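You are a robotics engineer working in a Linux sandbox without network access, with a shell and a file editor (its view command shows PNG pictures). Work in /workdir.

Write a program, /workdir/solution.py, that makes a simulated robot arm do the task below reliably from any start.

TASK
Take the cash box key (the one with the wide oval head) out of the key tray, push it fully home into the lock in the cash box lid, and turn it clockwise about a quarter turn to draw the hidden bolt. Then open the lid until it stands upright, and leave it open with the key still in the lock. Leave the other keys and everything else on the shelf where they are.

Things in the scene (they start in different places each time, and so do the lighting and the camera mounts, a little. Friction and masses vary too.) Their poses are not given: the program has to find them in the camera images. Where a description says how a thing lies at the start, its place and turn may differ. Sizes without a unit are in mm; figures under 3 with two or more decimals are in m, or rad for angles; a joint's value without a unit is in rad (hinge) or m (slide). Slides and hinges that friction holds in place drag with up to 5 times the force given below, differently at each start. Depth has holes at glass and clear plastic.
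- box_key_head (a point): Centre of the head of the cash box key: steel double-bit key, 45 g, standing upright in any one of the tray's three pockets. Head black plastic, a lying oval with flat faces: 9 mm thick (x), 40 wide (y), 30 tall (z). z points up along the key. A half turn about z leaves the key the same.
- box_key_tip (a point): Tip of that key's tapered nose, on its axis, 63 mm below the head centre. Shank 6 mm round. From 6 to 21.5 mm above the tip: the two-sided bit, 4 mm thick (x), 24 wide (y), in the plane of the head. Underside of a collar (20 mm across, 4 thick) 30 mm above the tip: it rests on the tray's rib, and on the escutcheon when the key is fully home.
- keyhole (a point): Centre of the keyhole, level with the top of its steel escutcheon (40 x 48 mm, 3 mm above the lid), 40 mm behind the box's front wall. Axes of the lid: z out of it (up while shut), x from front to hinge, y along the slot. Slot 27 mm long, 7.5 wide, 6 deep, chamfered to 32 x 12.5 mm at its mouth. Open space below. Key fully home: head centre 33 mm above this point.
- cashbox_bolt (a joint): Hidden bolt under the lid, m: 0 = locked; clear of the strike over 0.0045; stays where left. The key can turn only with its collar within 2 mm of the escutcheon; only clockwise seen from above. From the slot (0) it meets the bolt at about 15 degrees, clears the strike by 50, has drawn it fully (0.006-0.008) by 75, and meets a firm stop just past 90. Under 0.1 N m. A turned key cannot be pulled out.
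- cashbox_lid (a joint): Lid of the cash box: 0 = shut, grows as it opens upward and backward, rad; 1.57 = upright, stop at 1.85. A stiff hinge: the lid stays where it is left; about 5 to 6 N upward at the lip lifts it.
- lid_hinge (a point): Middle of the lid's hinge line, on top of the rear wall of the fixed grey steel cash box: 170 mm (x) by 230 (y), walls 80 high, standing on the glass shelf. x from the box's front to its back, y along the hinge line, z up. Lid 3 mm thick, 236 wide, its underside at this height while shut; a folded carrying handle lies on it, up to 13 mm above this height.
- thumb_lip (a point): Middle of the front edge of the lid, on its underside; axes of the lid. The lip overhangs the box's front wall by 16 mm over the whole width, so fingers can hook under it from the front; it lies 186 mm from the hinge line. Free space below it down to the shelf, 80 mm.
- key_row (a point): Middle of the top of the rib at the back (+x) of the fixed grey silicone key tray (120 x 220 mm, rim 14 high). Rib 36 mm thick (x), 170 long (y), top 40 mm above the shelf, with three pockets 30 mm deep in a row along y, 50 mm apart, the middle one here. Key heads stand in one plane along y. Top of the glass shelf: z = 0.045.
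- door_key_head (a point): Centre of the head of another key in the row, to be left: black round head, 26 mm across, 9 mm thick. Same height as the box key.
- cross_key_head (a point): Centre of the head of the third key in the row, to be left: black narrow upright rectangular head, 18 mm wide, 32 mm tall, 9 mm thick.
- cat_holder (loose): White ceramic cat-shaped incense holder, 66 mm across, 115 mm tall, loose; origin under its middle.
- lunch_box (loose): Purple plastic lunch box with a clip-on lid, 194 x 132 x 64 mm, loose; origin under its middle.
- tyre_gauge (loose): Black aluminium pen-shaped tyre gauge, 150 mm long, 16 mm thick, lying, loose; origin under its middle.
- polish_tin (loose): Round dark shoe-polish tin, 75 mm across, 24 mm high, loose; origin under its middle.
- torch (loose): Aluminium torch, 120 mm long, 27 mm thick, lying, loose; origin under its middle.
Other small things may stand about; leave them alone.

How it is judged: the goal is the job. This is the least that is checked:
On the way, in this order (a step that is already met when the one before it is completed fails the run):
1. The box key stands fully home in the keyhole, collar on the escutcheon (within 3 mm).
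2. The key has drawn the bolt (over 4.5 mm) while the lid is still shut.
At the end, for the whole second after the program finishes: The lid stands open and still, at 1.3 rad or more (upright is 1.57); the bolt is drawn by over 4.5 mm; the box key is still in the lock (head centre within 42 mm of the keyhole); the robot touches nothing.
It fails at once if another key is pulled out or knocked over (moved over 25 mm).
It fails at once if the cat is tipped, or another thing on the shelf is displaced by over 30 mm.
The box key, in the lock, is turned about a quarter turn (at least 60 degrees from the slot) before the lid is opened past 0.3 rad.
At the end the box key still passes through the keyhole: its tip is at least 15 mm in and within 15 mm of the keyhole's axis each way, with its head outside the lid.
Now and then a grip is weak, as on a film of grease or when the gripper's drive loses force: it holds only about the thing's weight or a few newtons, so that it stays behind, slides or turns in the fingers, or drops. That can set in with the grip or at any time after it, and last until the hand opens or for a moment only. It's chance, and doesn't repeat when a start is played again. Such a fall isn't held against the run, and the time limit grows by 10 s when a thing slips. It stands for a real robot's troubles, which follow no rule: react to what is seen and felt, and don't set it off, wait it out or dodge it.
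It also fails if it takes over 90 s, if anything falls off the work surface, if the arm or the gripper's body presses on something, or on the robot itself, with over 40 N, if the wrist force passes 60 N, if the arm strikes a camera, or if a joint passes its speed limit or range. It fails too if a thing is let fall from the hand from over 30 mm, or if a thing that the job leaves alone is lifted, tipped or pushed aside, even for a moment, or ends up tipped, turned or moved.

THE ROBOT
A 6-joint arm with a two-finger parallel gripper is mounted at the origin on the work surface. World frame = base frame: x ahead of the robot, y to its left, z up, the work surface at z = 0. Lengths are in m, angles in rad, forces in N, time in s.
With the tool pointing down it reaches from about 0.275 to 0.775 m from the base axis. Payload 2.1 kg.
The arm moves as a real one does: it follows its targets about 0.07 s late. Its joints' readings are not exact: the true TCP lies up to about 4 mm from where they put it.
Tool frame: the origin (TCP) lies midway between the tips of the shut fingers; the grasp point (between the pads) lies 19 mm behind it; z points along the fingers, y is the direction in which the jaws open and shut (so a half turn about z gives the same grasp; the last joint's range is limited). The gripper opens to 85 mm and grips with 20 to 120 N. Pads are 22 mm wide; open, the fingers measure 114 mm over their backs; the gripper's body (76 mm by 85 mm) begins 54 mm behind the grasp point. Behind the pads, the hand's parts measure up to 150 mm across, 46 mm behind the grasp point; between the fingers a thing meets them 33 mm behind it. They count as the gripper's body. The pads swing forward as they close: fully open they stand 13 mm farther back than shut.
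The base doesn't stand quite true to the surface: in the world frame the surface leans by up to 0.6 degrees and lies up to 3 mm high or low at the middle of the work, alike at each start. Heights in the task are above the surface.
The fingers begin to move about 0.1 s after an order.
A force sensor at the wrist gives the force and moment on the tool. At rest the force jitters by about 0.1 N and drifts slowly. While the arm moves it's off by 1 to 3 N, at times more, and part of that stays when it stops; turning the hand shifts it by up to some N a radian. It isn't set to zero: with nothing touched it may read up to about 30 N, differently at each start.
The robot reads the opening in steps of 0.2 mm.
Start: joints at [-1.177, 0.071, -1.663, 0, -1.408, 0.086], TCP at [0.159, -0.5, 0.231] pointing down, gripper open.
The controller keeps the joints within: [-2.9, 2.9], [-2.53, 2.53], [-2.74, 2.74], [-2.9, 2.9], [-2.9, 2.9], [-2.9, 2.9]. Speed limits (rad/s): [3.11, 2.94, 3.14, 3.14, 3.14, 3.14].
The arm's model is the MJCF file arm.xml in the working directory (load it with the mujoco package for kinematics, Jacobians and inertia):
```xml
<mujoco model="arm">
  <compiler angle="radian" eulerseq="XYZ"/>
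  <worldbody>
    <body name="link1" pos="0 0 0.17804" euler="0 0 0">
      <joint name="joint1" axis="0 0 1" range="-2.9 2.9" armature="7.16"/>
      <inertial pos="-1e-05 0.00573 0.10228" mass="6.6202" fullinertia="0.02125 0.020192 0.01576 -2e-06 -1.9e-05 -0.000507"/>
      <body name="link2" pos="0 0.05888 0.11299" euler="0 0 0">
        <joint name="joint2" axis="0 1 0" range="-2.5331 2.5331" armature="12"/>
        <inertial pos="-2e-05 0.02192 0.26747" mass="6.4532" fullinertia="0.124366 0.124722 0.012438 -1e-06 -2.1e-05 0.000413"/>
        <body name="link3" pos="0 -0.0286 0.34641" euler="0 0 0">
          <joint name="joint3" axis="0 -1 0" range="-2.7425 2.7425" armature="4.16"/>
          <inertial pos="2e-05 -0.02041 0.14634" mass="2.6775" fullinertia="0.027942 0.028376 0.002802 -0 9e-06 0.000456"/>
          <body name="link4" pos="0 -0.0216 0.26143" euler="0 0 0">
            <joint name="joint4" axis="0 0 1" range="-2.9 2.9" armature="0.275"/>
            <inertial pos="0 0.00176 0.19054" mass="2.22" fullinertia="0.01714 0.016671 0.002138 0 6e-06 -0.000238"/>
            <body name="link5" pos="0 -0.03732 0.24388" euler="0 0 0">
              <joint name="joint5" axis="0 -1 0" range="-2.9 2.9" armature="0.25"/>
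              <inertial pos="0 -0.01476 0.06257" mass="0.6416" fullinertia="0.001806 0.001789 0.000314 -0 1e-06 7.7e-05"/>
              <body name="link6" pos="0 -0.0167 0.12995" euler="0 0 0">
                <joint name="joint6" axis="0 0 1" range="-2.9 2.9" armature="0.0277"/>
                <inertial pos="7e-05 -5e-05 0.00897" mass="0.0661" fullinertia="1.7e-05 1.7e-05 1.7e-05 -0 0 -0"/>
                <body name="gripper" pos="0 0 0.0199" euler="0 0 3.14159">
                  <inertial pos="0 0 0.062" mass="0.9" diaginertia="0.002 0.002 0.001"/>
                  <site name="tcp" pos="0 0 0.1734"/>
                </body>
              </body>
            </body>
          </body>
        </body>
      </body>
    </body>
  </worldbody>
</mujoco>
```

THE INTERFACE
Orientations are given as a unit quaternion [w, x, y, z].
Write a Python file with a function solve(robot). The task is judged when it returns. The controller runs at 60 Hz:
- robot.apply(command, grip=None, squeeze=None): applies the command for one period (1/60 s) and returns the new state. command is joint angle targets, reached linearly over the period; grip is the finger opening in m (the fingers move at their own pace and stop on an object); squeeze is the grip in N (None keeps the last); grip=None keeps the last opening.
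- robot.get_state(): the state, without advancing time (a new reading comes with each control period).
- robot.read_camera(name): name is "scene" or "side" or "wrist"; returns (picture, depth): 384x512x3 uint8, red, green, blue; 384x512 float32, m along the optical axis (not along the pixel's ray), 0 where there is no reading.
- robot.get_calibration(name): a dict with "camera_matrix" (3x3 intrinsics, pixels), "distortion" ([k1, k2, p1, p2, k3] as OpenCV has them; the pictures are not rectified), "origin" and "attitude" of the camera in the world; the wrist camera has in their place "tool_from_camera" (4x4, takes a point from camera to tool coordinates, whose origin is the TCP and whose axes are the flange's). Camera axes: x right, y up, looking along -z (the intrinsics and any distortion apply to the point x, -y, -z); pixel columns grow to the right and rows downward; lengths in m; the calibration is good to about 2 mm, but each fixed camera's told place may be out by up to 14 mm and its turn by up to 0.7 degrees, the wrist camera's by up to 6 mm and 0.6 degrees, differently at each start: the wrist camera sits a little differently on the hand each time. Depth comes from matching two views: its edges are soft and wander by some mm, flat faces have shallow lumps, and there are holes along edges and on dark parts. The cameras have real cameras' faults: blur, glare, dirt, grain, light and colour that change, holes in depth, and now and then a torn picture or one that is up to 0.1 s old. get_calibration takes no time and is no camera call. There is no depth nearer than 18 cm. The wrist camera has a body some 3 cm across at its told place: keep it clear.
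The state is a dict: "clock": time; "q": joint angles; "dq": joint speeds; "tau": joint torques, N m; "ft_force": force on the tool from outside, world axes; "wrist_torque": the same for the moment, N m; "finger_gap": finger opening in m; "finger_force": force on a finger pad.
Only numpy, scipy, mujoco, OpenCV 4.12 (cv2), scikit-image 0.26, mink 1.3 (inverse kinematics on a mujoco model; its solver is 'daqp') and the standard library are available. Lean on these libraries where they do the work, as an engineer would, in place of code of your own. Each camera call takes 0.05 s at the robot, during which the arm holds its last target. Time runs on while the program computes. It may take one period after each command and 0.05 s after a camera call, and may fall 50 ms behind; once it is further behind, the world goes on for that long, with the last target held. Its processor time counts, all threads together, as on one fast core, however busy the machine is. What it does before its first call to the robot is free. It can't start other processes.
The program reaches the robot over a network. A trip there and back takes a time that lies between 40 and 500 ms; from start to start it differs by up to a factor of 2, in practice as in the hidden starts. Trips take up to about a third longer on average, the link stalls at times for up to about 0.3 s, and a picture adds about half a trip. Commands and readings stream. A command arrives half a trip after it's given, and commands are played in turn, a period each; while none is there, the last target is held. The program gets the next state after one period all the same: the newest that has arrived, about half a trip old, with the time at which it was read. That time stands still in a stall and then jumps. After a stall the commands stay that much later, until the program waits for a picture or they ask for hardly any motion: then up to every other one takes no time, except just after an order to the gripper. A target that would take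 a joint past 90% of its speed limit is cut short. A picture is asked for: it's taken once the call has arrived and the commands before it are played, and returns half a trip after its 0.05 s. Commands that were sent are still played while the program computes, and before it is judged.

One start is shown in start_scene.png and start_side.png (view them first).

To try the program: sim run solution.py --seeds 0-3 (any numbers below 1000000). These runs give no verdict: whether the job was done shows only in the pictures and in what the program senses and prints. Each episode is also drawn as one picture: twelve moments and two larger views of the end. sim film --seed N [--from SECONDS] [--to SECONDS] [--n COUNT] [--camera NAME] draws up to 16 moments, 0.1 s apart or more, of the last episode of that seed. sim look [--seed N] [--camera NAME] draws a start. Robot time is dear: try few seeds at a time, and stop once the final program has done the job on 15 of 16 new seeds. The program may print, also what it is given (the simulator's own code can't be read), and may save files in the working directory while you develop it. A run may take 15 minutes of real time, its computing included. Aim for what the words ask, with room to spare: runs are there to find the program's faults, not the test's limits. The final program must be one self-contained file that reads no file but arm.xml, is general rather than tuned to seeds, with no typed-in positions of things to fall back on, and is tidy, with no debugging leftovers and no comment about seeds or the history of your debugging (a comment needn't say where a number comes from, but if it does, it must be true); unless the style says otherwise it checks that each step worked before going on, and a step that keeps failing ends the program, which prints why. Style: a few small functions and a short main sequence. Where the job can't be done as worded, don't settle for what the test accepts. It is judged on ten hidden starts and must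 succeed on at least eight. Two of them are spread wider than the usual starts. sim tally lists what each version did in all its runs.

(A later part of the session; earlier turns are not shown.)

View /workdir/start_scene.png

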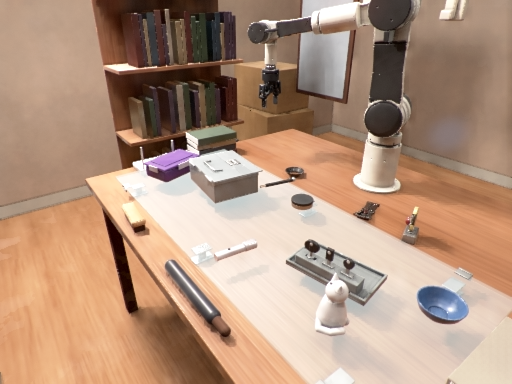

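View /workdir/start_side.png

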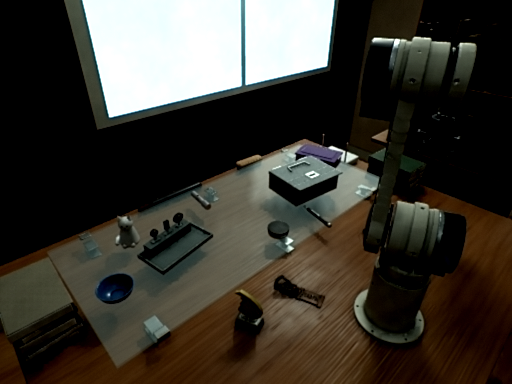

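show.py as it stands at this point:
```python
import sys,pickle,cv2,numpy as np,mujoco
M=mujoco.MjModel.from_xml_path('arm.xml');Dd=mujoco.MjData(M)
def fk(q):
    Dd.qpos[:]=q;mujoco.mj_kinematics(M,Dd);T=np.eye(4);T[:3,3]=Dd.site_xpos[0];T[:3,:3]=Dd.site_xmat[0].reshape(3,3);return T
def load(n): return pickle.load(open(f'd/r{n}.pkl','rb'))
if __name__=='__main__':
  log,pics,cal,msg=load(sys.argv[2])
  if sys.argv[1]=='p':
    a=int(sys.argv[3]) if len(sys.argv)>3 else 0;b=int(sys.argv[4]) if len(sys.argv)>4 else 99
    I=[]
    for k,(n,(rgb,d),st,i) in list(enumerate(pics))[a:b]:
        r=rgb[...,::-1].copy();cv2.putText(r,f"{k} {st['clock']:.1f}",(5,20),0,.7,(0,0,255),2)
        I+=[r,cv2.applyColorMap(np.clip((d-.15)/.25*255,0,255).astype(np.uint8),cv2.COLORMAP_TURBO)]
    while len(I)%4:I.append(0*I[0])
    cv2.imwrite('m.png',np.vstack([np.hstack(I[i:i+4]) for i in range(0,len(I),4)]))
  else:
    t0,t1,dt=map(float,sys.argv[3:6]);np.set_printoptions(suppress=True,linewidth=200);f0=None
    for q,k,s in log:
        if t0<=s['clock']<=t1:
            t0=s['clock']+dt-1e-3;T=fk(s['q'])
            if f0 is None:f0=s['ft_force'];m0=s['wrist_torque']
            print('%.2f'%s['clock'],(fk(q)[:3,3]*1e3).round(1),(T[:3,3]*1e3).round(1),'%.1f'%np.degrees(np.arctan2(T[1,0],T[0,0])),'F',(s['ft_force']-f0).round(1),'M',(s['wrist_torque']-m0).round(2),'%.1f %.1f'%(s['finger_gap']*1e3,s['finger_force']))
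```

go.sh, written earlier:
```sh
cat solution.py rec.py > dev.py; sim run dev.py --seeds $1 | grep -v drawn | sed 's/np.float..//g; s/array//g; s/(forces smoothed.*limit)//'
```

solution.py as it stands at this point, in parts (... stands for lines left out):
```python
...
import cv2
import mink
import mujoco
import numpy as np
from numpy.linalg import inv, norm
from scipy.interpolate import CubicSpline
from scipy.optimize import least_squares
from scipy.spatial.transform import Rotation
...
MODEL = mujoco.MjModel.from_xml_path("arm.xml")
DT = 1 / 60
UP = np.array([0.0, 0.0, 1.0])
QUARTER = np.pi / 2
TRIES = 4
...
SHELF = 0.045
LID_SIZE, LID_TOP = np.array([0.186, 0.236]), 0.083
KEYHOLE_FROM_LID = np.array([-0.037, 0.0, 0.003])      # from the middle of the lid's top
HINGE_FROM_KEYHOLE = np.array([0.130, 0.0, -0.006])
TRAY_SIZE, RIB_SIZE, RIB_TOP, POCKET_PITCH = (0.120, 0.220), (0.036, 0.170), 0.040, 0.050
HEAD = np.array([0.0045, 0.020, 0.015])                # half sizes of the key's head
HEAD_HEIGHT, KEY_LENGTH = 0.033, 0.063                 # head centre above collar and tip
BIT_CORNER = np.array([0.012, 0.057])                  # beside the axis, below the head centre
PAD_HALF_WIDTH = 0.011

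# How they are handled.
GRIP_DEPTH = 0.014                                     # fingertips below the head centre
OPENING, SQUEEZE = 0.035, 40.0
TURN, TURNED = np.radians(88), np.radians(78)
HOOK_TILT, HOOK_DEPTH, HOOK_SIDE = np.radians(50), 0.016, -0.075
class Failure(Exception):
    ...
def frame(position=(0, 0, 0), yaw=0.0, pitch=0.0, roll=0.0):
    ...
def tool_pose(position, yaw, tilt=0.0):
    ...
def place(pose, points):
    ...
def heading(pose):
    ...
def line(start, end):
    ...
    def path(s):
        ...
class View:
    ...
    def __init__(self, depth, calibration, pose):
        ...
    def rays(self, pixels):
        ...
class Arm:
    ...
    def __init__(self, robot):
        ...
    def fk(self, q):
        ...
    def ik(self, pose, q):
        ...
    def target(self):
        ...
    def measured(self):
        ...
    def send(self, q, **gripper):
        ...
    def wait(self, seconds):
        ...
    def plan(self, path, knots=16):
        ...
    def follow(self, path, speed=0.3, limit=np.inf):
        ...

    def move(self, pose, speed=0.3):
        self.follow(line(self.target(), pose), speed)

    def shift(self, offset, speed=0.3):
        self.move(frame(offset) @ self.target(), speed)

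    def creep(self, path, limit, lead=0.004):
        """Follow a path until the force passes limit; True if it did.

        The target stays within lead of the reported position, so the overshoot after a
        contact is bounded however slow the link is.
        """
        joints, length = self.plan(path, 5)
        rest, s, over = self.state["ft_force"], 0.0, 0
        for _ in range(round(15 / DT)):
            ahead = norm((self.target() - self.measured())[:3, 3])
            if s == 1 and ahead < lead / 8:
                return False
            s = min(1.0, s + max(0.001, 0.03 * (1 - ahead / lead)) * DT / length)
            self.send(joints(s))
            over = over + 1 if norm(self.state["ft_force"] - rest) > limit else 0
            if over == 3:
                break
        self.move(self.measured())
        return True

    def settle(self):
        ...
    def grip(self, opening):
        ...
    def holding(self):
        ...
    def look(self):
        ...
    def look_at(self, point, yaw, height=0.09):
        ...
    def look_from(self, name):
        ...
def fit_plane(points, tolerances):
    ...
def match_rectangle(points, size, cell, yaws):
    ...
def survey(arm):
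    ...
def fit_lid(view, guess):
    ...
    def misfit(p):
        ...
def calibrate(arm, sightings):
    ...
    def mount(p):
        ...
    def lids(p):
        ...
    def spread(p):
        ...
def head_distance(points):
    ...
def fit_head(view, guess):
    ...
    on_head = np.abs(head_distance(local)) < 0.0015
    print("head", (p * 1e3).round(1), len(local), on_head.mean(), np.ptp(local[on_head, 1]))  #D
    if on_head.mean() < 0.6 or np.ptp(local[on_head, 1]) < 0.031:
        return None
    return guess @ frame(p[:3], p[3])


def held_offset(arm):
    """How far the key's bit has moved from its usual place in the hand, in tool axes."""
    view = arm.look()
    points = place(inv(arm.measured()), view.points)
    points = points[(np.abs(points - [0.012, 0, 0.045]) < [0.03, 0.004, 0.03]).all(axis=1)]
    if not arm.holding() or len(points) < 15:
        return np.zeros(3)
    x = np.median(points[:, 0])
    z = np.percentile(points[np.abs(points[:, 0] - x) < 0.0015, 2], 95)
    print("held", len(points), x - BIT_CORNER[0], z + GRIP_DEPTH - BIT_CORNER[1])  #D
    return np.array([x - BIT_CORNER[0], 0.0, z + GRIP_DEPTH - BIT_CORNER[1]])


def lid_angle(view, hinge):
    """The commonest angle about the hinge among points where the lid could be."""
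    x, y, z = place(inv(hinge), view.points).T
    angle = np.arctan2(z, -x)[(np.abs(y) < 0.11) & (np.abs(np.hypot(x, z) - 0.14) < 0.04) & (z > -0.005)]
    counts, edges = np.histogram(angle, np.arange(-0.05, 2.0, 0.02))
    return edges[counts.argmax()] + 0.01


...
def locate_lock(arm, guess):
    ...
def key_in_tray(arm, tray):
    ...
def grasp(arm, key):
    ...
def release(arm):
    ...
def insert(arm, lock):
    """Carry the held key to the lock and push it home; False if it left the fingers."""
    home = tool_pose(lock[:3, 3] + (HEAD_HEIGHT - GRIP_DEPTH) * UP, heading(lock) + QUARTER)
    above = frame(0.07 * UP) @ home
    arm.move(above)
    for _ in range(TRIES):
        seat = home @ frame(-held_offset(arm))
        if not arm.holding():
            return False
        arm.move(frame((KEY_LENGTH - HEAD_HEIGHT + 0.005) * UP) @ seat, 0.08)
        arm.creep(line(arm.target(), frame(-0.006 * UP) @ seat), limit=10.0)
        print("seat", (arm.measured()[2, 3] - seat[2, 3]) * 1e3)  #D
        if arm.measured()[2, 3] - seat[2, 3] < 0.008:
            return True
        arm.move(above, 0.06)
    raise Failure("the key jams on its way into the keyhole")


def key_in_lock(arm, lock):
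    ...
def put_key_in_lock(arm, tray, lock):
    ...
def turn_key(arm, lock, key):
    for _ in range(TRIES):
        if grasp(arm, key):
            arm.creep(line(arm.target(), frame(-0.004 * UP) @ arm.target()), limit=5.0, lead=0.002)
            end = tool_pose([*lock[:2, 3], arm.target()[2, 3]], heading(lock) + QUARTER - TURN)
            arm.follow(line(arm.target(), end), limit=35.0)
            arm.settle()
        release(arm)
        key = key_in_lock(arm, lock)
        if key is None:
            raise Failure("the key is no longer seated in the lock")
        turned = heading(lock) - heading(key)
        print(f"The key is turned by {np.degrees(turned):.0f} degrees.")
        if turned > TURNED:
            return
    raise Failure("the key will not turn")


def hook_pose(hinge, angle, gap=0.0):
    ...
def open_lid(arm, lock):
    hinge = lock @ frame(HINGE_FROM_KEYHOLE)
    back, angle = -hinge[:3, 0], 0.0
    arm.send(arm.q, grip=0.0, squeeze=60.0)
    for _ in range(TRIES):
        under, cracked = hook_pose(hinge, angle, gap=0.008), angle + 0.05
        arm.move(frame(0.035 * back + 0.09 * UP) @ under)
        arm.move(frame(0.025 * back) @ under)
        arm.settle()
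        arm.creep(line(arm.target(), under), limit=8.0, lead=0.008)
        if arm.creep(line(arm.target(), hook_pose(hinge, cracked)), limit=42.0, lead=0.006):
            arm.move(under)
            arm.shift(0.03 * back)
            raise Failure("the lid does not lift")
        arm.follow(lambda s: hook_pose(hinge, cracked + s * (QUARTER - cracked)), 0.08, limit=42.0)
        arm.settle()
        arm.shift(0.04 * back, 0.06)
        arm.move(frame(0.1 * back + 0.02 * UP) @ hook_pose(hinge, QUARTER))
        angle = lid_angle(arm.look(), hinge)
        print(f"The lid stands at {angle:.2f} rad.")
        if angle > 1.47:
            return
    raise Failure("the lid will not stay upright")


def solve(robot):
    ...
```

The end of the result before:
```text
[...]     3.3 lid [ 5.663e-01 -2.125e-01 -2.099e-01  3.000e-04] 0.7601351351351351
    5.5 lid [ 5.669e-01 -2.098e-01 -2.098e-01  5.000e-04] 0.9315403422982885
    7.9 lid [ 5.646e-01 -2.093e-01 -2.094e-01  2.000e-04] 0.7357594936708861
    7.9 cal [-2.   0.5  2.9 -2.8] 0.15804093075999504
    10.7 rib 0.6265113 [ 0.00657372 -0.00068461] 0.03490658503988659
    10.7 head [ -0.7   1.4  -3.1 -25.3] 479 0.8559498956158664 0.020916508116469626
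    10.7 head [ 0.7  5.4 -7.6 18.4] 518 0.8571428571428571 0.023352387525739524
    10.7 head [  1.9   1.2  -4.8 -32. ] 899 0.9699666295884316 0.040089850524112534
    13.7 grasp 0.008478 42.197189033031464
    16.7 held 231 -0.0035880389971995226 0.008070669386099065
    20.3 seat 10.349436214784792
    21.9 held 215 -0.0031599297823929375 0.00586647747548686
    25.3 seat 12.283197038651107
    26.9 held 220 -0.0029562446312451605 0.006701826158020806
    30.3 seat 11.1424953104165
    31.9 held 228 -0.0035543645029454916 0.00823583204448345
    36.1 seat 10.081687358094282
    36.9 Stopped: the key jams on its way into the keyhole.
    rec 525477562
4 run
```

```bash
cd /workdir; cat > t.py <<'E'
from solution import *
from show import load,fk
import re
R=[];R2=[]
for n in ['526469366','523793583','551692881','525477562']:
    log,pics,cal,msg=load(n);c=cal['wrist'];X=c['tool_from_camera']
    p=np.array([float(x) for x in re.search(r'\[(.*)\]',[m for i,m in msg if m.startswith('cal')][0])[1].split()])/1e3
    o=X[:3,3];X=frame(o+[p[0],p[1],0],0,p[2],p[3])@frame(-o)@X
    for k in (6,7):
        rgb,d=pics[k][1];P=View(d,c,X).points;P=P[(np.abs(P-[.012,0,.045])<[.03,.006,.04]).all(1)]
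        I=np.zeros((560,240,3),np.uint8);f=lambda x,z:(int((x+.01)*6000),int(z*6000))
        cv2.rectangle(I,f(-.012,.0275),f(.012,.043),(0,255,0));cv2.rectangle(I,f(-.003,0),f(.003,.049),(0,255,0));cv2.rectangle(I,f(-.01,.015),f(.01,.019),(0,255,0))
        for a in P: cv2.circle(I,f(a[0],a[2]),1,(255,255,255) if abs(a[1])<.0012 else (0,0,255),-1)
        R.append(np.vstack([I,cv2.resize(rgb[185:265,190:250,::-1],None,fx=4,fy=4,interpolation=cv2.INTER_CUBIC),cv2.resize(cv2.applyColorMap(np.clip((d[185:265,190:250]-.17)/.08*255,0,255).astype(np.uint8),cv2.COLORMAP_TURBO),None,fx=4,fy=4,interpolation=0)]))
cv2.imwrite('m.png',np.hstack(R))
E
python t.py
```

View /workdir/m.png

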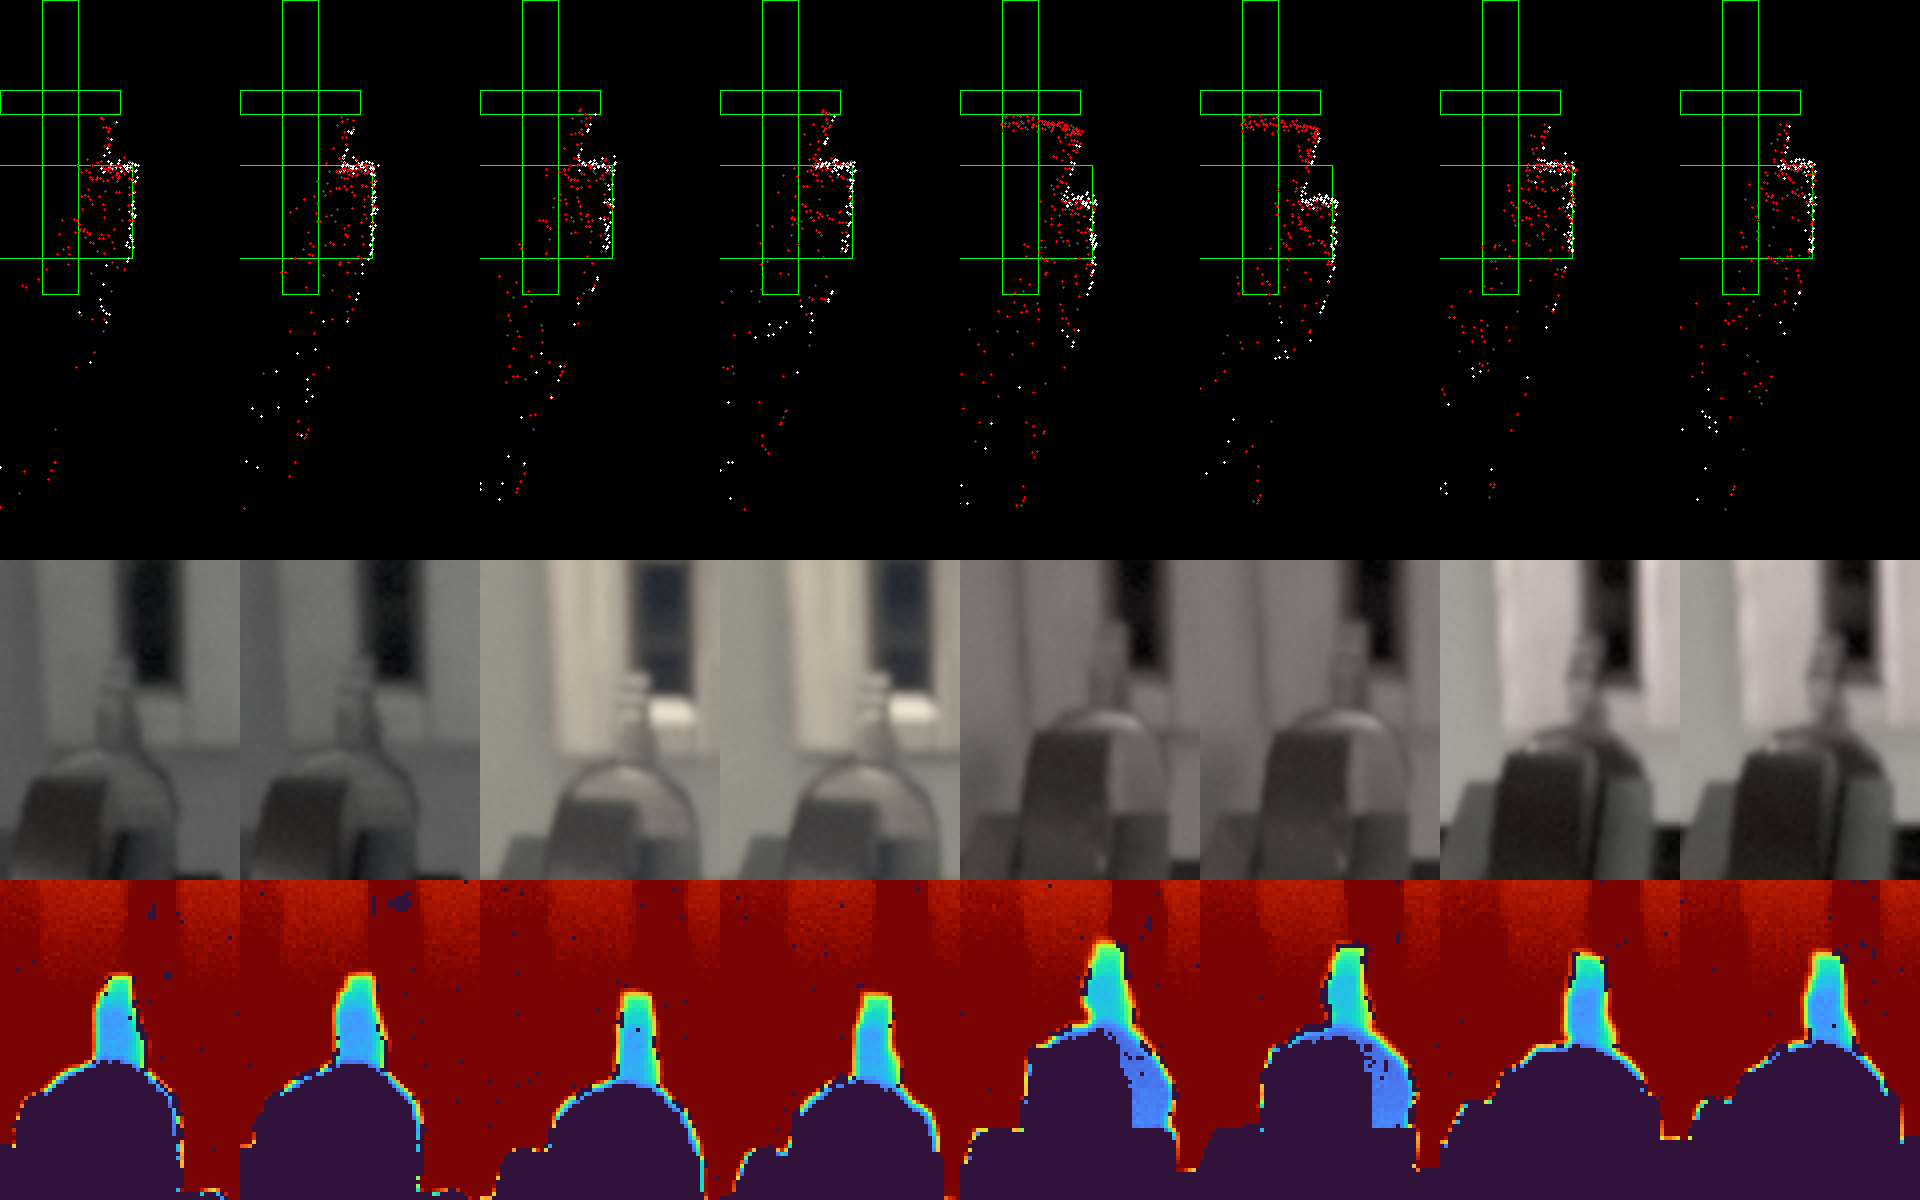

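```bash
cd /workdir; cat > t.py <<'E'
from solution import *
from show import load,fk
import re
for n in ['526469366','523793583','551692881','525477562']:
    log,pics,cal,msg=load(n);c=cal['wrist'];X=c['tool_from_camera']
    p=np.array([float(x) for x in re.search(r'\[(.*)\]',[m for i,m in msg if m.startswith('cal')][0])[1].split()])/1e3
    o=X[:3,3];X=frame(o+[p[0],p[1],0],0,p[2],p[3])@frame(-o)@X
    for k in (6,7,8,9):
        rgb,d=pics[k][1];P=View(d,c,X).points;P=P[(np.abs(P-[.012,0,.04])<[.03,.0015,.03]).all(1)]
        if len(P)<10: continue
        x=np.percentile(P[:,0],80);z=np.percentile(P[P[:,0]>x-.002,2],20);print(len(P),round(x*1e3-12,1),round(z*1e3-27.5,1),end=' | ')
    print()
E
python t.py; python show.py l 526469366 18.2 21.6 .15;python show.py l 551692881 14.2 17.5 .1 | cut -c1-6,50-;  python show.py l 551692881 24 53 .4
```

```text
118 0.2 0.7 | 126 0.1 0.4 | 121 0.1 0.2 | 120 0.1 0.8 | 
114 -0.6 0.3 | 122 -0.3 0.2 | 116 -0.3 0.4 | 117 -0.4 -0.0 | 
110 0.1 6.1 | 124 0.1 5.9 | 13 13.3 37.4 | 
113 -0.1 0.3 | 108 0.1 0.2 | 114 0.1 0.6 | 113 0.0 0.6 | 
18.23 [ 521.5 -180.3  191.6] [ 520.8 -179.7  193. ] 102.8 F [0. 0. 0.] M [0. 0. 0.] 8.3 41.5
18.38 [ 521.5 -180.3  190.1] [ 521.5 -179.9  193.7] 102.7 F [-0.1  0.4  0.2] M [0.01 0.01 0.01] 8.3 41.5
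18.53 [ 521.5 -180.3  189.6] [ 522.  -180.1  192.7] 102.7 F [-0.1  0.2  0.2] M [-0.    0.01  0.  ] 8.3 41.5
18.68 [ 521.5 -180.3  188.3] [ 521.7 -180.2  190.8] 102.7 F [ 0.3  0.1 -0. ] M [0.01 0.   0.01] 8.3 41.5
18.84 [ 521.5 -180.3  186.7] [ 521.6 -180.3  189.8] 102.7 F [ 0.   0.3 -0.1] M [-0.  0.  0.] 8.3 41.5
18.99 [ 521.5 -180.3  185.6] [ 521.5 -180.3  188.3] 102.7 F [ 0.2  0.2 -0.3] M [ 0.  0. -0.] 8.3 41.5
19.14 [ 521.5 -180.3  184.3] [ 521.5 -180.3  187.2] 102.7 F [ 0.2 -0.2 -0.1] M [-0.    0.    0.01] 8.3 41.5
19.29 [ 521.5 -180.3  182.9] [ 521.5 -180.3  186. ] 102.7 F [ 0.3  0.2 -0.4] M [ 0.   -0.01  0.  ] 8.3 41.5
19.45 [ 521.5 -180.3  181.6] [ 521.4 -180.3  184.5] 102.7 F [ 0.2 -0.4 -0. ] M [-0.    0.    0.01] 8.3 41.5
19.60 [ 521.5 -180.3  180.4] [ 521.5 -180.3  183.3] 102.7 F [0.1 0.  0.1] M [ 0. -0. -0.] 8.3 41.5
19.75 [ 521.5 -180.3  179.3] [ 521.5 -180.3  182.2] 102.7 F [-0.1 -0.2 -0.1] M [-0.    0.    0.01] 8.3 41.5
19.93 [ 521.5 -180.3  177.9] [ 521.5 -180.3  180.6] 102.7 F [ 0.   0.  -0.6] M [0.   0.01 0.01] 8.3 41.5
20.08 [ 521.5 -180.3  176.5] [ 521.5 -180.3  179.3] 102.7 F [-0.2  0.1 -0.1] M [0.   0.   0.01] 8.3 41.5
20.25 [ 521.5 -180.3  175.2] [ 521.5 -180.3  178. ] 102.7 F [ 0.2  0.1 -0.1] M [-0.01  0.   -0.  ] 8.3 41.5
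20.41 [ 521.5 -180.3  173.7] [ 521.5 -180.3  176.6] 102.7 F [ 0.1  0.2 -0.3] M [-0.   -0.    0.01] 8.3 41.5
20.57 [ 521.5 -180.3  172.4] [ 521.5 -180.3  175.2] 102.7 F [ 0.1 -0.1 -0.2] M [ 0. -0.  0.] 8.3 41.5
20.72 [ 521.5 -180.3  171.2] [ 521.5 -180.3  174. ] 102.7 F [ 0.1 -0.1 -0.1] M [0. 0. 0.] 8.3 41.5
20.88 [ 521.5 -180.3  169.8] [ 521.7 -180.4  172.9] 102.7 F [ 0.1 -2.2  2.4] M [-0.43 -0.06  0.01] 8.3 41.9
21.02 [ 521.5 -180.3  168.9] [ 522.  -180.7  172.1] 102.7 F [ 1.  -4.1  6.1] M [-0.93 -0.2  -0.  ] 8.3 42.4
21.18 [ 521.5 -180.3  168.7] [ 522.2 -181.   171.4] 102.7 F [ 1.2 -4.   7.5] M [-0.96 -0.2   0.01] 8.3 42.8
21.32 [ 522.1 -181.   171.5] [ 521.8 -181.3  169.5] 102.7 F [ 1.8 -7.5  1.3] M [-1.78 -0.42 -0.01] 8.3 41.8
21.48 [ 522.1 -181.   171.9] [ 521.8 -181.4  168.7] 102.7 F [ 2.  -7.   0.7] M [-1.76 -0.45 -0.01] 8.3 41.7
14.20 9 F [0. 0. 0.] M [0. 0. 0.] 35.0 0.0
14.31 9 F [0.5 0.1 0.3] M [-0.    0.01  0.  ] 35.0 0.0
14.42 9 F [ 0.1 -0.3  1. ] M [ 0.  0. -0.] 35.0 0.0
14.52 9 F [ 0.2 -0.5  1. ] M [0.01 0.   0.01] 33.6 0.0
14.62 9 F [ 0.4 -0.2  0.9] M [0.   0.   0.01] 19.2 0.0
14.72 9 F [0.1 0.  3.5] M [-0.   -0.03  0.02] 8.2 42.3
14.82 9 F [-0.1 -0.2  0.4] M [ 0.01  0.01 -0.  ] 8.2 41.7
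14.92 9 F [-0.1 -0.4  0.4] M [-0.01  0.    0.  ] 8.2 41.7
15.16 9 F [ 0.1 -0.2  0.5] M [0.01 0.01 0.01] 8.2 41.7
15.26 9 F [ 0.  -0.2  0.5] M [-0.    0.01 -0.  ] 8.2 41.6
15.37 9 F [ 0.4 -0.2  0.6] M [ 0.01 -0.01 -0.  ] 8.9 3.9
15.47 9 F [ 0.2  0.1 -0.4] M [ 0.01  0.   -0.  ] 8.9 3.0
15.59 9 F [-0.  -0.3 -0.8] M [-0.    0.01  0.01] 8.0 46.2
15.69 9 F [ 0.8 -0.3 -0.1] M [-0.  0.  0.] 8.0 46.2
15.79 9 F [ 0.8  0.1 -0.1] M [0.01 0.01 0.  ] 8.0 46.2
15.89 9 F [ 0.5 -0.5  0.5] M [0.   0.01 0.  ] 8.0 46.3
16.00 9 F [ 0.7 -0.4  1. ] M [-0.    0.01  0.01] 8.0 46.3
16.11 9 F [-0.1 -0.1  0.5] M [-0.    0.01  0.  ] 8.0 46.3
16.22 9 F [-0.1 -0.1  0.6] M [0.01 0.01 0.  ] 8.0 46.3
16.32 1 F [-0.   0.7  0.4] M [0.07 0.01 0.  ] 8.0 46.3
16.43 5 F [-1.1  0.7  0.1] M [0.09 0.02 0.  ] 8.0 46.3
16.52 2 F [-0.4  0.3 -0. ] M [0.1  0.02 0.  ] 8.0 46.3
16.62 83.2 F [-0.4  1.5  1.2] M [0.08 0.01 0.01] 8.0 46.3
16.73 84.4 F [ 0.1 -0.1  1.1] M [0.05 0.02 0.  ] 8.0 46.3
16.82 85.8 F [ 0.7  0.2 -1.2] M [0.02 0.01 0.  ] 8.0 46.3
16.93 87.2 F [-0.2  1.5  1.1] M [-0.02  0.01  0.  ] 8.0 46.3
17.03 88.6 F [ 0.3 -0.5  1.8] M [-0.04  0.01  0.  ] 8.0 46.3
17.17 4] 90.1 F [ 0.9 -0.6 -1. ] M [-0.08  0.   -0.  ] 8.0 46.3
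17.27 1] 90.9 F [ 0.8 -2.4 -0.9] M [-0.09 -0.01 -0.  ] 8.0 46.3
17.38 9] 91.4 F [ 0.9 -2.   0.2] M [-0.09 -0.    0.  ] 8.0 46.3
24.00 [ 558.3 -194.8  190.2] [ 558.8 -194.9  194. ] 92.0 F [0. 0. 0.] M [0. 0. 0.] 8.0 46.3
24.41 [ 558.3 -194.8  186.9] [ 558.5 -194.8  190.3] 92.0 F [-0.2  0.2 -0.1] M [0.01 0.   0.  ] 8.0 46.3
24.81 [ 558.3 -194.8  183.7] [ 558.4 -194.8  186.8] 92.0 F [-0.3 -0.1 -0.3] M [0.01 0.01 0.01] 8.0 46.3
25.21 [ 558.3 -194.8  180.4] [ 558.3 -194.8  183.2] 92.0 F [-0.3 -0.2 -0.1] M [ 0.01  0.   -0.  ] 8.0 46.3
25.61 [ 558.3 -194.8  177.2] [ 558.5 -194.9  180.1] 92.0 F [-0.5 -1.9  2.6] M [-0.41  0.04  0.01] 8.0 46.8
26.02 [ 558.3 -194.8  175. ] [ 558.9 -195.5  178.1] 92.0 F [ 0.  -4.5 -1.2] M [-1.15 -0.04 -0.01] 8.0 46.3
26.42 [ 558.3 -194.8  171.9] [ 558.5 -195.6  175. ] 92.0 F [ 0.3 -7.5  1.2] M [-1.81 -0.05 -0.  ] 8.0 46.6
26.82 [ 558.3 -194.8  168.7] [ 558.5 -195.7  171.7] 92.0 F [ 0.3 -7.9  1.6] M [-1.87 -0.06 -0.  ] 8.0 46.6
27.22 [ 558.3 -194.8  165.8] [ 558.5 -195.7  168.6] 92.0 F [ 0.2 -8.5  1.4] M [-1.9  -0.07 -0.01] 8.0 46.6
27.62 [ 558.3 -194.8  162.8] [ 558.5 -195.8  165.6] 92.0 F [ 0.4 -8.6  1.3] M [-1.9  -0.07  0.  ] 8.0 46.6
28.02 [ 558.3 -194.8  159.9] [ 558.5 -195.8  162.8] 92.0 F [ 0.2 -8.1  1.5] M [-1.79 -0.08 -0.01] 8.0 46.6
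28.43 [ 558.3 -194.8  156.5] [ 558.3 -194.7  159.3] 92.0 F [ 1.  -0.3  0.4] M [-0.09 -0.2   0.  ] 8.0 46.4
28.83 [ 558.4 -194.8  154.1] [ 558.6 -194.9  157.6] 92.0 F [-3.4  0.2 15.5] M [0.01 0.71 0.01] 8.0 48.7
29.23 [ 558.5 -194.9  157.6] [ 559.1 -195.1  157.5] 92.0 F [-6.4  2.  29.2] M [0.43 1.31 0.01] 8.0 50.7
29.63 [ 558.5 -194.9  157.6] [ 558.6 -195.   157.4] 92.0 F [0.  0.2 0.5] M [ 0.01  0.01 -0.  ] 26.2 0.0
30.04 [ 558.5 -194.8  176.4] [ 558.4 -194.8  157.4] 92.0 F [ 0.  -0.1  0.4] M [ 0.01 -0.    0.  ] 35.0 0.0
30.46 [ 558.  -194.8  208.3] [ 557.8 -194.6  181. ] 92.0 F [-0.  -1.1 -0.3] M [0.   0.01 0.  ] 35.0 0.0
30.87 [ 542.8 -193.9  230.2] [ 557.1 -194.4  208.8] 88.4 F [ 0.4  0.3 -0.1] M [ 0.   -0.01  0.01] 35.0 0.0
31.27 [ 538.6 -193.6  236.2] [ 542.  -193.2  231.6] 54.1 F [-0.6  1.   0.2] M [0.02 0.02 0.01] 35.0 0.0
31.96 [ 538.6 -193.6  236.2] [ 538.6 -193.6  236.1] 47.0 F [0.  0.5 0.1] M [0.01 0.   0.02] 35.0 0.0
32.36 [ 549.4 -194.2  217.4] [ 538.6 -193.6  236.1] 47.4 F [-0.5  0.6  0.2] M [0.01 0.   0.02] 35.0 0.0
32.76 [ 558.6 -194.8  201.4] [ 550.1 -194.8  214. ] 75.5 F [-0.8  0.5  0.4] M [ 0.01 -0.    0.01] 35.0 0.0
33.16 [ 558.6 -194.8  177.8] [ 557.9 -195.1  200.5] 92.0 F [-0.2 -0.3  0.1] M [0.02 0.   0.  ] 35.0 0.0
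33.57 [ 558.6 -194.8  152.4] [ 558.4 -194.8  169.1] 92.1 F [ 0.4 -0.6  0.9] M [0.01 0.   0.01] 35.0 0.0
33.97 [ 558.6 -194.8  152.4] [ 558.7 -194.8  152.3] 92.1 F [-0.1 -0.   0.3] M [0.01 0.   0.  ] 34.4 0.0
34.37 [ 558.6 -194.8  150.6] [ 558.7 -194.8  152.4] 92.1 F [-0.1 -0.2  2.3] M [-0.03 -0.    0.01] 8.2 41.7
34.77 [ 558.7 -194.8  151.1] [ 559.1 -194.9  152.3] 92.1 F [-3.9  0.9 16.9] M [0.24 0.82 0.02] 8.2 44.0
35.17 [ 558.8 -194.9  152.3] [ 559.1 -194.9  152.4] 92.1 F [-1.3  0.2  6.1] M [0.03 0.22 0.01] 8.2 42.3
35.58 [ 558.7 -195.9  152.3] [ 558.8 -194.8  152.4] 86.7 F [-0.6  0.5  4.8] M [0.01 0.01 0.01] 8.2 42.0
35.98 [ 558.5 -197.4  152.3] [ 558.2 -195.1  152.4] 56.1 F [-1.7  1.7  4.7] M [0.22 0.45 0.1 ] 8.2 41.9
36.38 [ 558.5 -197.9  152.3] [ 558.2 -196.5  152.4] 17.2 F [-1.3  2.2  3.1] M [0.23 0.34 0.09] 8.2 41.9
36.77 [ 558.5 -197.9  152.3] [ 558.3 -197.1  152.4] 4.1 F [-1.5  3.4  3.4] M [0.52 0.34 0.08] 8.2 41.9
37.17 [ 558.5 -197.9  152.3] [ 558.3 -197.7  152.4] 4.0 F [-1.9  4.1  5.3] M [0.61 0.47 0.08] 8.2 42.1
37.58 [ 558.5 -197.9  156.6] [ 558.4 -198.1  152. ] 4.0 F [0.2 1.3 0.4] M [ 0.02 -0.    0.06] 35.0 0.0
37.99 [ 558.5 -197.9  202.3] [ 557.6 -197.8  163.2] 4.0 F [ 0.8  1.3 -0.7] M [ 0.02 -0.    0.06] 35.0 0.0
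38.40 [ 547.3 -195.5  221.3] [ 558.5 -198.1  203. ] 4.6 F [-0.   1.2 -0. ] M [ 0.02 -0.01  0.06] 35.0 0.0
38.81 [ 538.6 -193.6  236.2] [ 544.4 -194.6  226.7] 35.2 F [-0.7  0.8  0.3] M [0.02 0.01 0.03] 35.0 0.0
39.62 [ 538.6 -193.6  236.2] [ 538.6 -193.6  236.3] 47.0 F [-0.3  0.7  0.6] M [0.02 0.   0.02] 35.0 0.0
40.02 [ 530.1 -204.7  230. ] [ 538.2 -193.8  235.8] 47.0 F [-0.6  0.4  0.6] M [0.03 0.01 0.02] 29.0 0.0
40.42 [ 501.7 -241.5  209.6] [ 526.2 -208.3  227.7] 39.9 F [-1.9  0.6 -0.1] M [-0.06  0.21  0.02] 0.0 0.0
40.84 [ 478.  -272.4  192.4] [ 498.  -245.8  208.1] 21.3 F [0.3 1.9 1.3] M [-0.06  0.4   0.03] 0.0 0.0
41.24 [ 475.7 -275.8  186.8] [ 475.6 -274.3  191.7] 3.9 F [0.  1.1 0.3] M [-0.01  0.59  0.05] 0.0 0.0
41.64 [ 484.7 -275.5  105.7] [ 477.5 -276.7  183.2] 2.5 F [-0.   0.9  1.4] M [0.01 0.51 0.06] 0.0 0.0
42.04 [ 485.3 -275.5  100.5] [ 483.8 -273.3   98.4] 1.6 F [ 0.2  1.1 -1. ] M [0.   0.65 0.07] 0.0 0.0
42.46 [ 485.3 -275.5  100.5] [ 485.6 -275.7  101.8] 2.1 F [ 0.4  1.3 -0.1] M [0.01 0.57 0.07] 0.0 0.0
42.87 [ 490.8 -275.3  100.5] [ 485.3 -275.5  100.6] 2.0 F [ 0.1  1.5 -0.3] M [-0.01  0.57  0.06] 0.0 0.0
43.27 [ 496.  -275.1  100.5] [ 491.3 -275.3  100.4] 2.0 F [0.4 1.2 0.6] M [0.   0.57 0.05] 0.0 0.0
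43.67 [ 500.8 -274.9  100.5] [ 496.6 -275.1  100.5] 2.0 F [ 0.2  1.2 -0.4] M [0.   0.58 0.05] 0.0 0.0
44.09 [ 506.5 -274.7  100.5] [ 502.  -274.9  100.5] 2.0 F [-0.   1.3 -0.3] M [0.   0.58 0.06] 0.0 0.0
44.50 [ 510.3 -274.6  100.5] [ 507.  -274.7  100.5] 2.0 F [ 0.2  1.2 -0.1] M [0.   0.58 0.06] 0.0 0.0
44.90 [ 510.3 -274.6  104.3] [ 510.4 -274.5  100.4] 2.0 F [ 0.2  1.5 -0.2] M [-0.    0.57  0.06] 0.0 0.0
45.31 [ 510.4 -274.6  108.2] [ 510.4 -274.8  104.8] 2.0 F [0.4 1.1 0.2] M [0.   0.57 0.05] 0.0 0.0
45.72 [ 510.4 -274.6  112.1] [ 510.  -274.6  108.1] 2.0 F [ 0.  -0.3 -8.1] M [-0.18  1.8  -0.13] 0.0 3.3
46.12 [ 510.5 -274.6  115.9] [ 510.1 -274.6  111.9] 2.0 F [-0.8 -1.3 -8.6] M [-0.3   1.88 -0.29] 0.0 3.5
46.58 [ 510.5 -274.6  117.8] [ 510.4 -274.6  116.7] 2.0 F [-2.7 -1.  -8.6] M [-0.28  2.08 -0.25] 0.0 4.1
46.98 [ 510.7 -274.6  120.9] [ 510.5 -274.6  117.9] 2.0 F [-3.6 -1.1 -8.3] M [-0.27  2.16 -0.22] 0.0 4.3
47.38 [ 513.1 -274.5  140.7] [ 510.7 -274.6  122. ] 1.9 F [-2.2 -1.  -8.4] M [-0.31  2.01 -0.28] 0.0 3.9
47.78 [ 525.8 -274.1  182.8] [ 514.  -274.5  145.1] 2.0 F [ 1.2 -2.  -9. ] M [-0.34  1.77 -0.34] 0.0 3.1
48.19 [ 556.8 -273.   231.5] [ 528.1 -273.7  188.4] 2.0 F [ 1.1 -0.9 -9.4] M [-0.31  1.88 -0.3 ] 0.0 3.4
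48.59 [ 598.8 -271.5  265.9] [ 560.7 -272.2  237.3] 2.1 F [  0.1  -1.3 -11.2] M [-0.34  2.25 -0.32] 0.0 4.0
49.00 [ 644.8 -269.9  284.2] [ 606.  -270.4  271.1] 2.1 F [-3.  -3.  -8.9] M [-0.46  2.28 -0.45] 0.0 3.6
49.40 [ 673.7 -268.9  288.5] [ 649.  -269.   286.6] 2.1 F [-4.9 -1.4 -4.4] M [-0.35  1.89 -0.34] 0.0 3.2
49.84 [ 683.7 -268.6  288.8] [ 677.  -268.   290.5] 2.1 F [-5.1 -1.1 -2.4] M [-0.25  1.58 -0.23] 0.0 2.9
50.25 [ 683.9 -268.6  288.8] [ 683.6 -267.8  290.8] 2.1 F [-5.6 -0.7 -2.4] M [-0.23  1.6  -0.2 ] 0.0 2.8
50.66 [ 683.9 -268.6  288.8] [ 683.7 -267.8  290.8] 2.1 F [-5.3 -0.4 -2.8] M [-0.24  1.61 -0.19] 0.0 2.8
51.07 [ 683.9 -268.6  288.8] [ 683.7 -267.8  290.8] 2.1 F [-5.4 -0.6 -2.4] M [-0.23  1.61 -0.19] 0.0 2.8
51.47 [ 683.9 -268.6  288.8] [ 683.7 -267.8  290.8] 2.1 F [-5.3 -0.9 -2.4] M [-0.22  1.61 -0.19] 0.0 2.8
51.87 [ 658.4 -269.5  288.8] [ 683.7 -267.8  290.8] 2.1 F [-5.4 -0.6 -2.5] M [-0.23  1.61 -0.19] 0.0 2.8
52.27 [ 639.9 -270.1  290.1] [ 652.4 -269.7  290.4] 2.0 F [-0.1  1.2  0.2] M [0.   0.6  0.06] 0.0 0.0
52.67 [ 584.1 -272.   308.7] [ 630.6 -269.1  289.7] 1.9 F [ 1.6  1.9 -0.9] M [0.   0.57 0.06] 0.0 0.0
```

```bash
cd /workdir; python - <<'E'
s=open('solution.py').read()
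def rep(a,b):
    global s
    assert s.count(a)==1,a
    s=s.replace(a,b)
rep("BIT_CORNER = np.array([0.012, 0.057])                  # beside the axis, below the head centre",
    "BIT_CORNER = np.array([0.012, 0.0, 0.0415])            # beside the axis, below the head centre")
a=s.index("def held_offset");b=s.index("def lid_angle")
s=s[:a]+'''def held_offset(arm):
    """How far the upper corner of the key's bit is from its usual place in the hand."""
    view = arm.look()
    points = place(inv(arm.measured()), view.points) - BIT_CORNER + GRIP_DEPTH * UP
    x, _, z = points[(np.abs(points - 0.01 * UP) < [0.03, 0.0015, 0.025]).all(axis=1)].T
    if len(x) < 30:
        return np.zeros(3)
    edge = np.percentile(x, 80)
    print("held", len(x), edge*1e3, np.percentile(z[x > edge - 0.002], 20)*1e3)  #D
    return np.array([edge, 0.0, np.percentile(z[x > edge - 0.002], 20)])


'''+s[b:]
rep('''limit, lead=0.004):
        """Follow a path until the force passes limit; True if it did.
''','''limit, lead=0.003):
        """Move straight towards a pose until something resists with over limit; True if it did.
''')
rep("def creep(self, path,","def creep(self, pose,")
rep('''        joints, length = self.plan(path, 5)
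''','''        joints, length = self.plan(line(self.target(), pose), 5)
        backward = (self.target() - pose)[:3, 3] / length
''')
rep('''            over = over + 1 if norm(self.state["ft_force"] - rest) > limit else 0
''','''            force = self.state["ft_force"] - rest
            over = over + 1 if force @ backward > limit or norm(force) > limit + 15 else 0
''')
rep("arm.creep(line(arm.target(), frame(-0.006 * UP) @ seat), limit=10.0)","arm.creep(frame(-0.006 * UP) @ seat, limit=9.0)")
rep("arm.creep(line(arm.target(), frame(-0.004 * UP) @ arm.target()), limit=5.0, lead=0.002)","arm.creep(frame(-0.004 * UP) @ arm.target(), limit=4.0, lead=0.0015)")
rep("arm.creep(line(arm.target(), under), limit=8.0, lead=0.008)","arm.creep(under, limit=8.0, lead=0.008)")
rep("arm.creep(line(arm.target(), hook_pose(hinge, cracked)), limit=42.0","arm.creep(hook_pose(hinge, cracked), limit=36.0")
open('solution.py','w').write(s)
E
cat >> rec.py <<'E'
        w=[(round(s['clock'],2),round(s['finger_force'],1)) for q,k,s in r.log if .006<s['finger_gap']<.0095 and 0.5<s['finger_force']<20]
        if len(w)>3: _b.print('WEAK',w[0],w[-1],len(w))
E
sed -i 's/grep -v drawn/grep -v -e drawn -e " lid " -e survey -e " rib " -e printed/' go.sh; sh go.sh 1-2; sh go.sh 4-9
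```

```text
seed 1: ran (49.23 s, 0.32 s of it while the program computed)
  peaks : {'wrist_N': 11.02, 'joint_speed': 0.58}
    8.0 cal [ 1.   4.6  2.8 -2.8] 0.21207517329802084
    11.2 head [  1.2  -4.3  -1.  -22.1] 621 0.8824476650563607 0.025591998931290924
    11.2 head [ 2.4  1.1  0.9 -9.4] 1042 0.9664107485604606 0.03944564771838681
    14.3 grasp 0.008321 41.82751268148422
    17.2 held 113 0.2975003712275212 0.5903036567729396
    24.1 seat -5.660807839036358
    26.8 head [-0.000e+00 -2.000e-01  1.000e-01  7.833e+02] 1145 0.965938864628821 0.04101781317136659
    29.1 grasp 0.008321 42.44074523448944
    34.4 head [   1.1    1.     0.8 -758.3] 1170 0.9564102564102565 0.04106231767467195
    34.4 The key is turned by 87 degrees.
    47.7 Done: the cash box is unlocked and open.
    rec 679989833
    WEAK (14.5, 15.6) (32.02, 15.7) 579
seed 2: ran (49.55 s, 0.32 s of it while the program computed)
  peaks : {'wrist_N': 23.13, 'joint_speed': 0.58}
    7.7 cal [ 3.9  0.7 -0.2  4.8] 0.07302315149884664
    11.1 head [ 1.  -3.7 -3.4 27. ] 593 0.8414839797639123 0.025483092605214988
    11.1 head [-0.1  2.2  0.4 -3.5] 463 0.9395248380129589 0.017484760807737906
    11.1 head [ -0.2   2.5  -1.4 -16.2] 1022 0.9677103718199609 0.04013108202821278
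    14.1 grasp 0.008321 42.03045845031738
    17.3 held 127 -0.16602616553098606 0.3429875508778272
    24.0 seat -0.5456312947420272
    26.6 head [4.000e-01 4.000e-01 5.000e-01 7.468e+02] 1178 0.9634974533106961 0.040380820943126394
    28.8 grasp 0.008321 42.14667230844498
    35.1 head [ 8.000e-01  1.000e+00  7.000e-01 -7.835e+02] 1169 0.9649272882805817 0.0406878988759994
    35.1 The key is turned by 89 degrees.
    48.1 Done: the cash box is unlocked and open.
    rec 671934944
2 run
seed 4: ran (49.0 s, 0.37 s of it while the program computed)
  peaks : {'wrist_N': 26.09, 'joint_speed': 0.58}
    7.9 cal [-2.   0.5  3.  -2.8] 0.16655977538770905
    10.7 head [ -0.6   1.7  -3.1 -15.5] 478 0.8661087866108786 0.02053989055662918
    10.7 head [ 0.8  5.1 -7.8 16.7] 523 0.8623326959847036 0.023757484415461362
    10.7 head [  2.    1.2  -4.8 -32.6] 897 0.9687848383500557 0.03940845711973608
    13.7 grasp 0.008478 42.164214849472046
    16.7 held 110 -0.15313038232655574 0.4419995544879488
    23.2 seat -5.6675421783162765
    25.9 head [-2.000e-01  1.000e-01  5.000e-01  7.861e+02] 1157 0.9550561797752809 0.03920478036656172
    28.2 grasp 0.008478 42.56562441587448
    33.4 head [ 2.000e-01  4.000e-01  4.000e-01 -7.572e+02] 1172 0.96160409556314 0.04030225979091662
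    33.4 The key is turned by 87 degrees.
    47.5 Done: the cash box is unlocked and open.
    rec 757957615
    WEAK (13.89, 19.3) (31.09, 9.8) 558
seed 5: ran (46.18 s, 0.34 s of it while the program computed)
  peaks : {'wrist_N': 22.76, 'joint_speed': 0.58}
    7.8 cal [-5.3 -0.6 -0.7  0.7] 0.5257188087762765
    10.7 head [  2.    2.5  -1.1 -59.3] 516 0.8604651162790697 0.019985103071472436
    10.7 head [  2.9   2.   -2.8 -40.7] 977 0.9600818833162743 0.039585943652827846
    13.7 grasp 0.008321 42.16216653585434
    16.5 held 119 -0.3046854234695229 0.8604237506313065
    22.0 seat -0.9105941585630106
    24.6 head [-0.000e+00  3.000e-01  3.000e-01  7.645e+02] 1180 0.9567796610169491 0.04032927667033802
    26.8 grasp 0.008321 42.1368008852005
    31.7 head [ 1.000e+00  6.000e-01  8.000e-01 -8.014e+02] 1184 0.9552364864864865 0.04056454375300489
    31.7 The key is turned by 90 degrees.
    44.7 Done: the cash box is unlocked and open.
    rec 749684396
seed 6: ran (50.35 s, 0.36 s of it while the program computed)
  peaks : {'wrist_N': 21.59, 'joint_speed': 0.58}
    7.9 cal [-1.3 -1.4  2.9 -3.8] 0.25381664161450157
    11.2 head [ 3.8 -1.   1.6 73. ] 697 0.8393113342898135 0.027816554408933693
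    11.3 head [  2.    4.    5.8 -15.1] 585 0.9145299145299145 0.018169854679891104
    11.3 head [ 0.   3.2  3.8 69.4] 1108 0.9684115523465704 0.03887828308541325
    14.4 grasp 0.008164 41.625357270240784
    17.9 held 113 0.38414769614599154 0.3443138660740423
    24.5 seat -0.9144326120162916
    27.1 head [ 8.000e-01 -3.000e-01  2.000e-01  7.502e+02] 1103 0.9619220308250227 0.04000793995870769
    29.4 grasp 0.008164 41.29547864198685
    35.2 head [   3.     2.5    1.  -769.7] 1189 0.9655172413793104 0.03992859969524523
    35.2 The key is turned by 88 degrees.
    48.9 Done: the cash box is unlocked and open.
    rec 769252746
    WEAK (29.57, 17.3) (31.68, 4.8) 127
seed 7: ran (55.05 s, 0.42 s of it while the program computed)
  peaks : {'wrist_N': 21.55, 'joint_speed': 0.58}
    8.0 cal [-1.2  2.7  6.   0.8] 0.14190969928806751
    10.7 head [ 2.7 -3.7 -2.2 24.6] 669 0.8535127055306427 0.026357679061760314
    10.8 head [  2.5   0.7   0.5 -25.9] 1091 0.9596700274977086 0.039105975796212014
    14.0 grasp 0.008321 41.96712613105774
    16.9 held 121 0.3281755315673127 0.655891561104022
    22.6 seat -0.4555745084247331
    25.3 head [2.000e-01 7.000e-01 5.000e-01 7.837e+02] 1167 0.9691516709511568 0.04066670115535829
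    27.6 grasp 0.008321 41.638828217983246
    32.6 head [ 5.000e-01  7.000e-01  8.000e-01 -7.718e+02] 1183 0.9644970414201184 0.04060715554934044
    32.6 The key is turned by 88 degrees.
    rec 764372548
seed 8: ran (48.73 s, 0.37 s of it while the program computed)
  peaks : {'wrist_N': 23.52, 'joint_speed': 0.58}
    8.2 cal [0.4 3.6 1.8 5.2] 0.2160627188184383
    11.6 head [ 2.  -4.4  0.2 -2.4] 645 0.8465116279069768 0.023908744619062835
    11.6 head [ 1.2  2.4  1.7 18.7] 1081 0.9666975023126735 0.03899833458173656
    14.8 grasp 0.008321 41.87897980213165
    17.6 held 133 0.1998092632371877 1.076575442389849
    24.5 seat -1.1787293791248044
    27.2 head [7.000e-01 6.000e-01 2.000e-01 7.623e+02] 1165 0.9570815450643777 0.04042190379649431
    29.5 grasp 0.008321 41.689082980155945
    34.8 head [ 6.000e-01  9.000e-01  7.000e-01 -7.579e+02] 1154 0.9670710571923743 0.04066466398680958
    34.8 The key is turned by 87 degrees.
    47.2 Done: the cash box is unlocked and open.
    rec 825093246
seed 9: ran (43.73 s, 0.34 s of it while the program computed)
  peaks : {'wrist_N': 18.27, 'joint_speed': 0.58}
    7.4 cal [-0.4 -1.2 -6.5  1.7] 0.18125018450998454
    10.3 head [  1.7   5.2   2.1 -16.8] 1117 0.955237242614145 0.04088578776882285
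    13.5 grasp 0.008164 41.63534939289093
    16.3 held 123 0.09545989016038145 0.8067734526134244
    21.4 seat -0.7179920454776778
    23.8 head [ 4.000e-01 -2.000e-01  4.000e-01  7.738e+02] 1161 0.958656330749354 0.04082431384299966
    26.0 grasp 0.008164 41.744541227817535
    30.9 head [ 1.000e-01 -2.000e-01  5.000e-01 -7.939e+02] 1149 0.9695387293298521 0.04010960594317188
    30.9 The key is turned by 89 degrees.
    42.3 Done: the cash box is unlocked and open.
    rec 825784009
6 run
```

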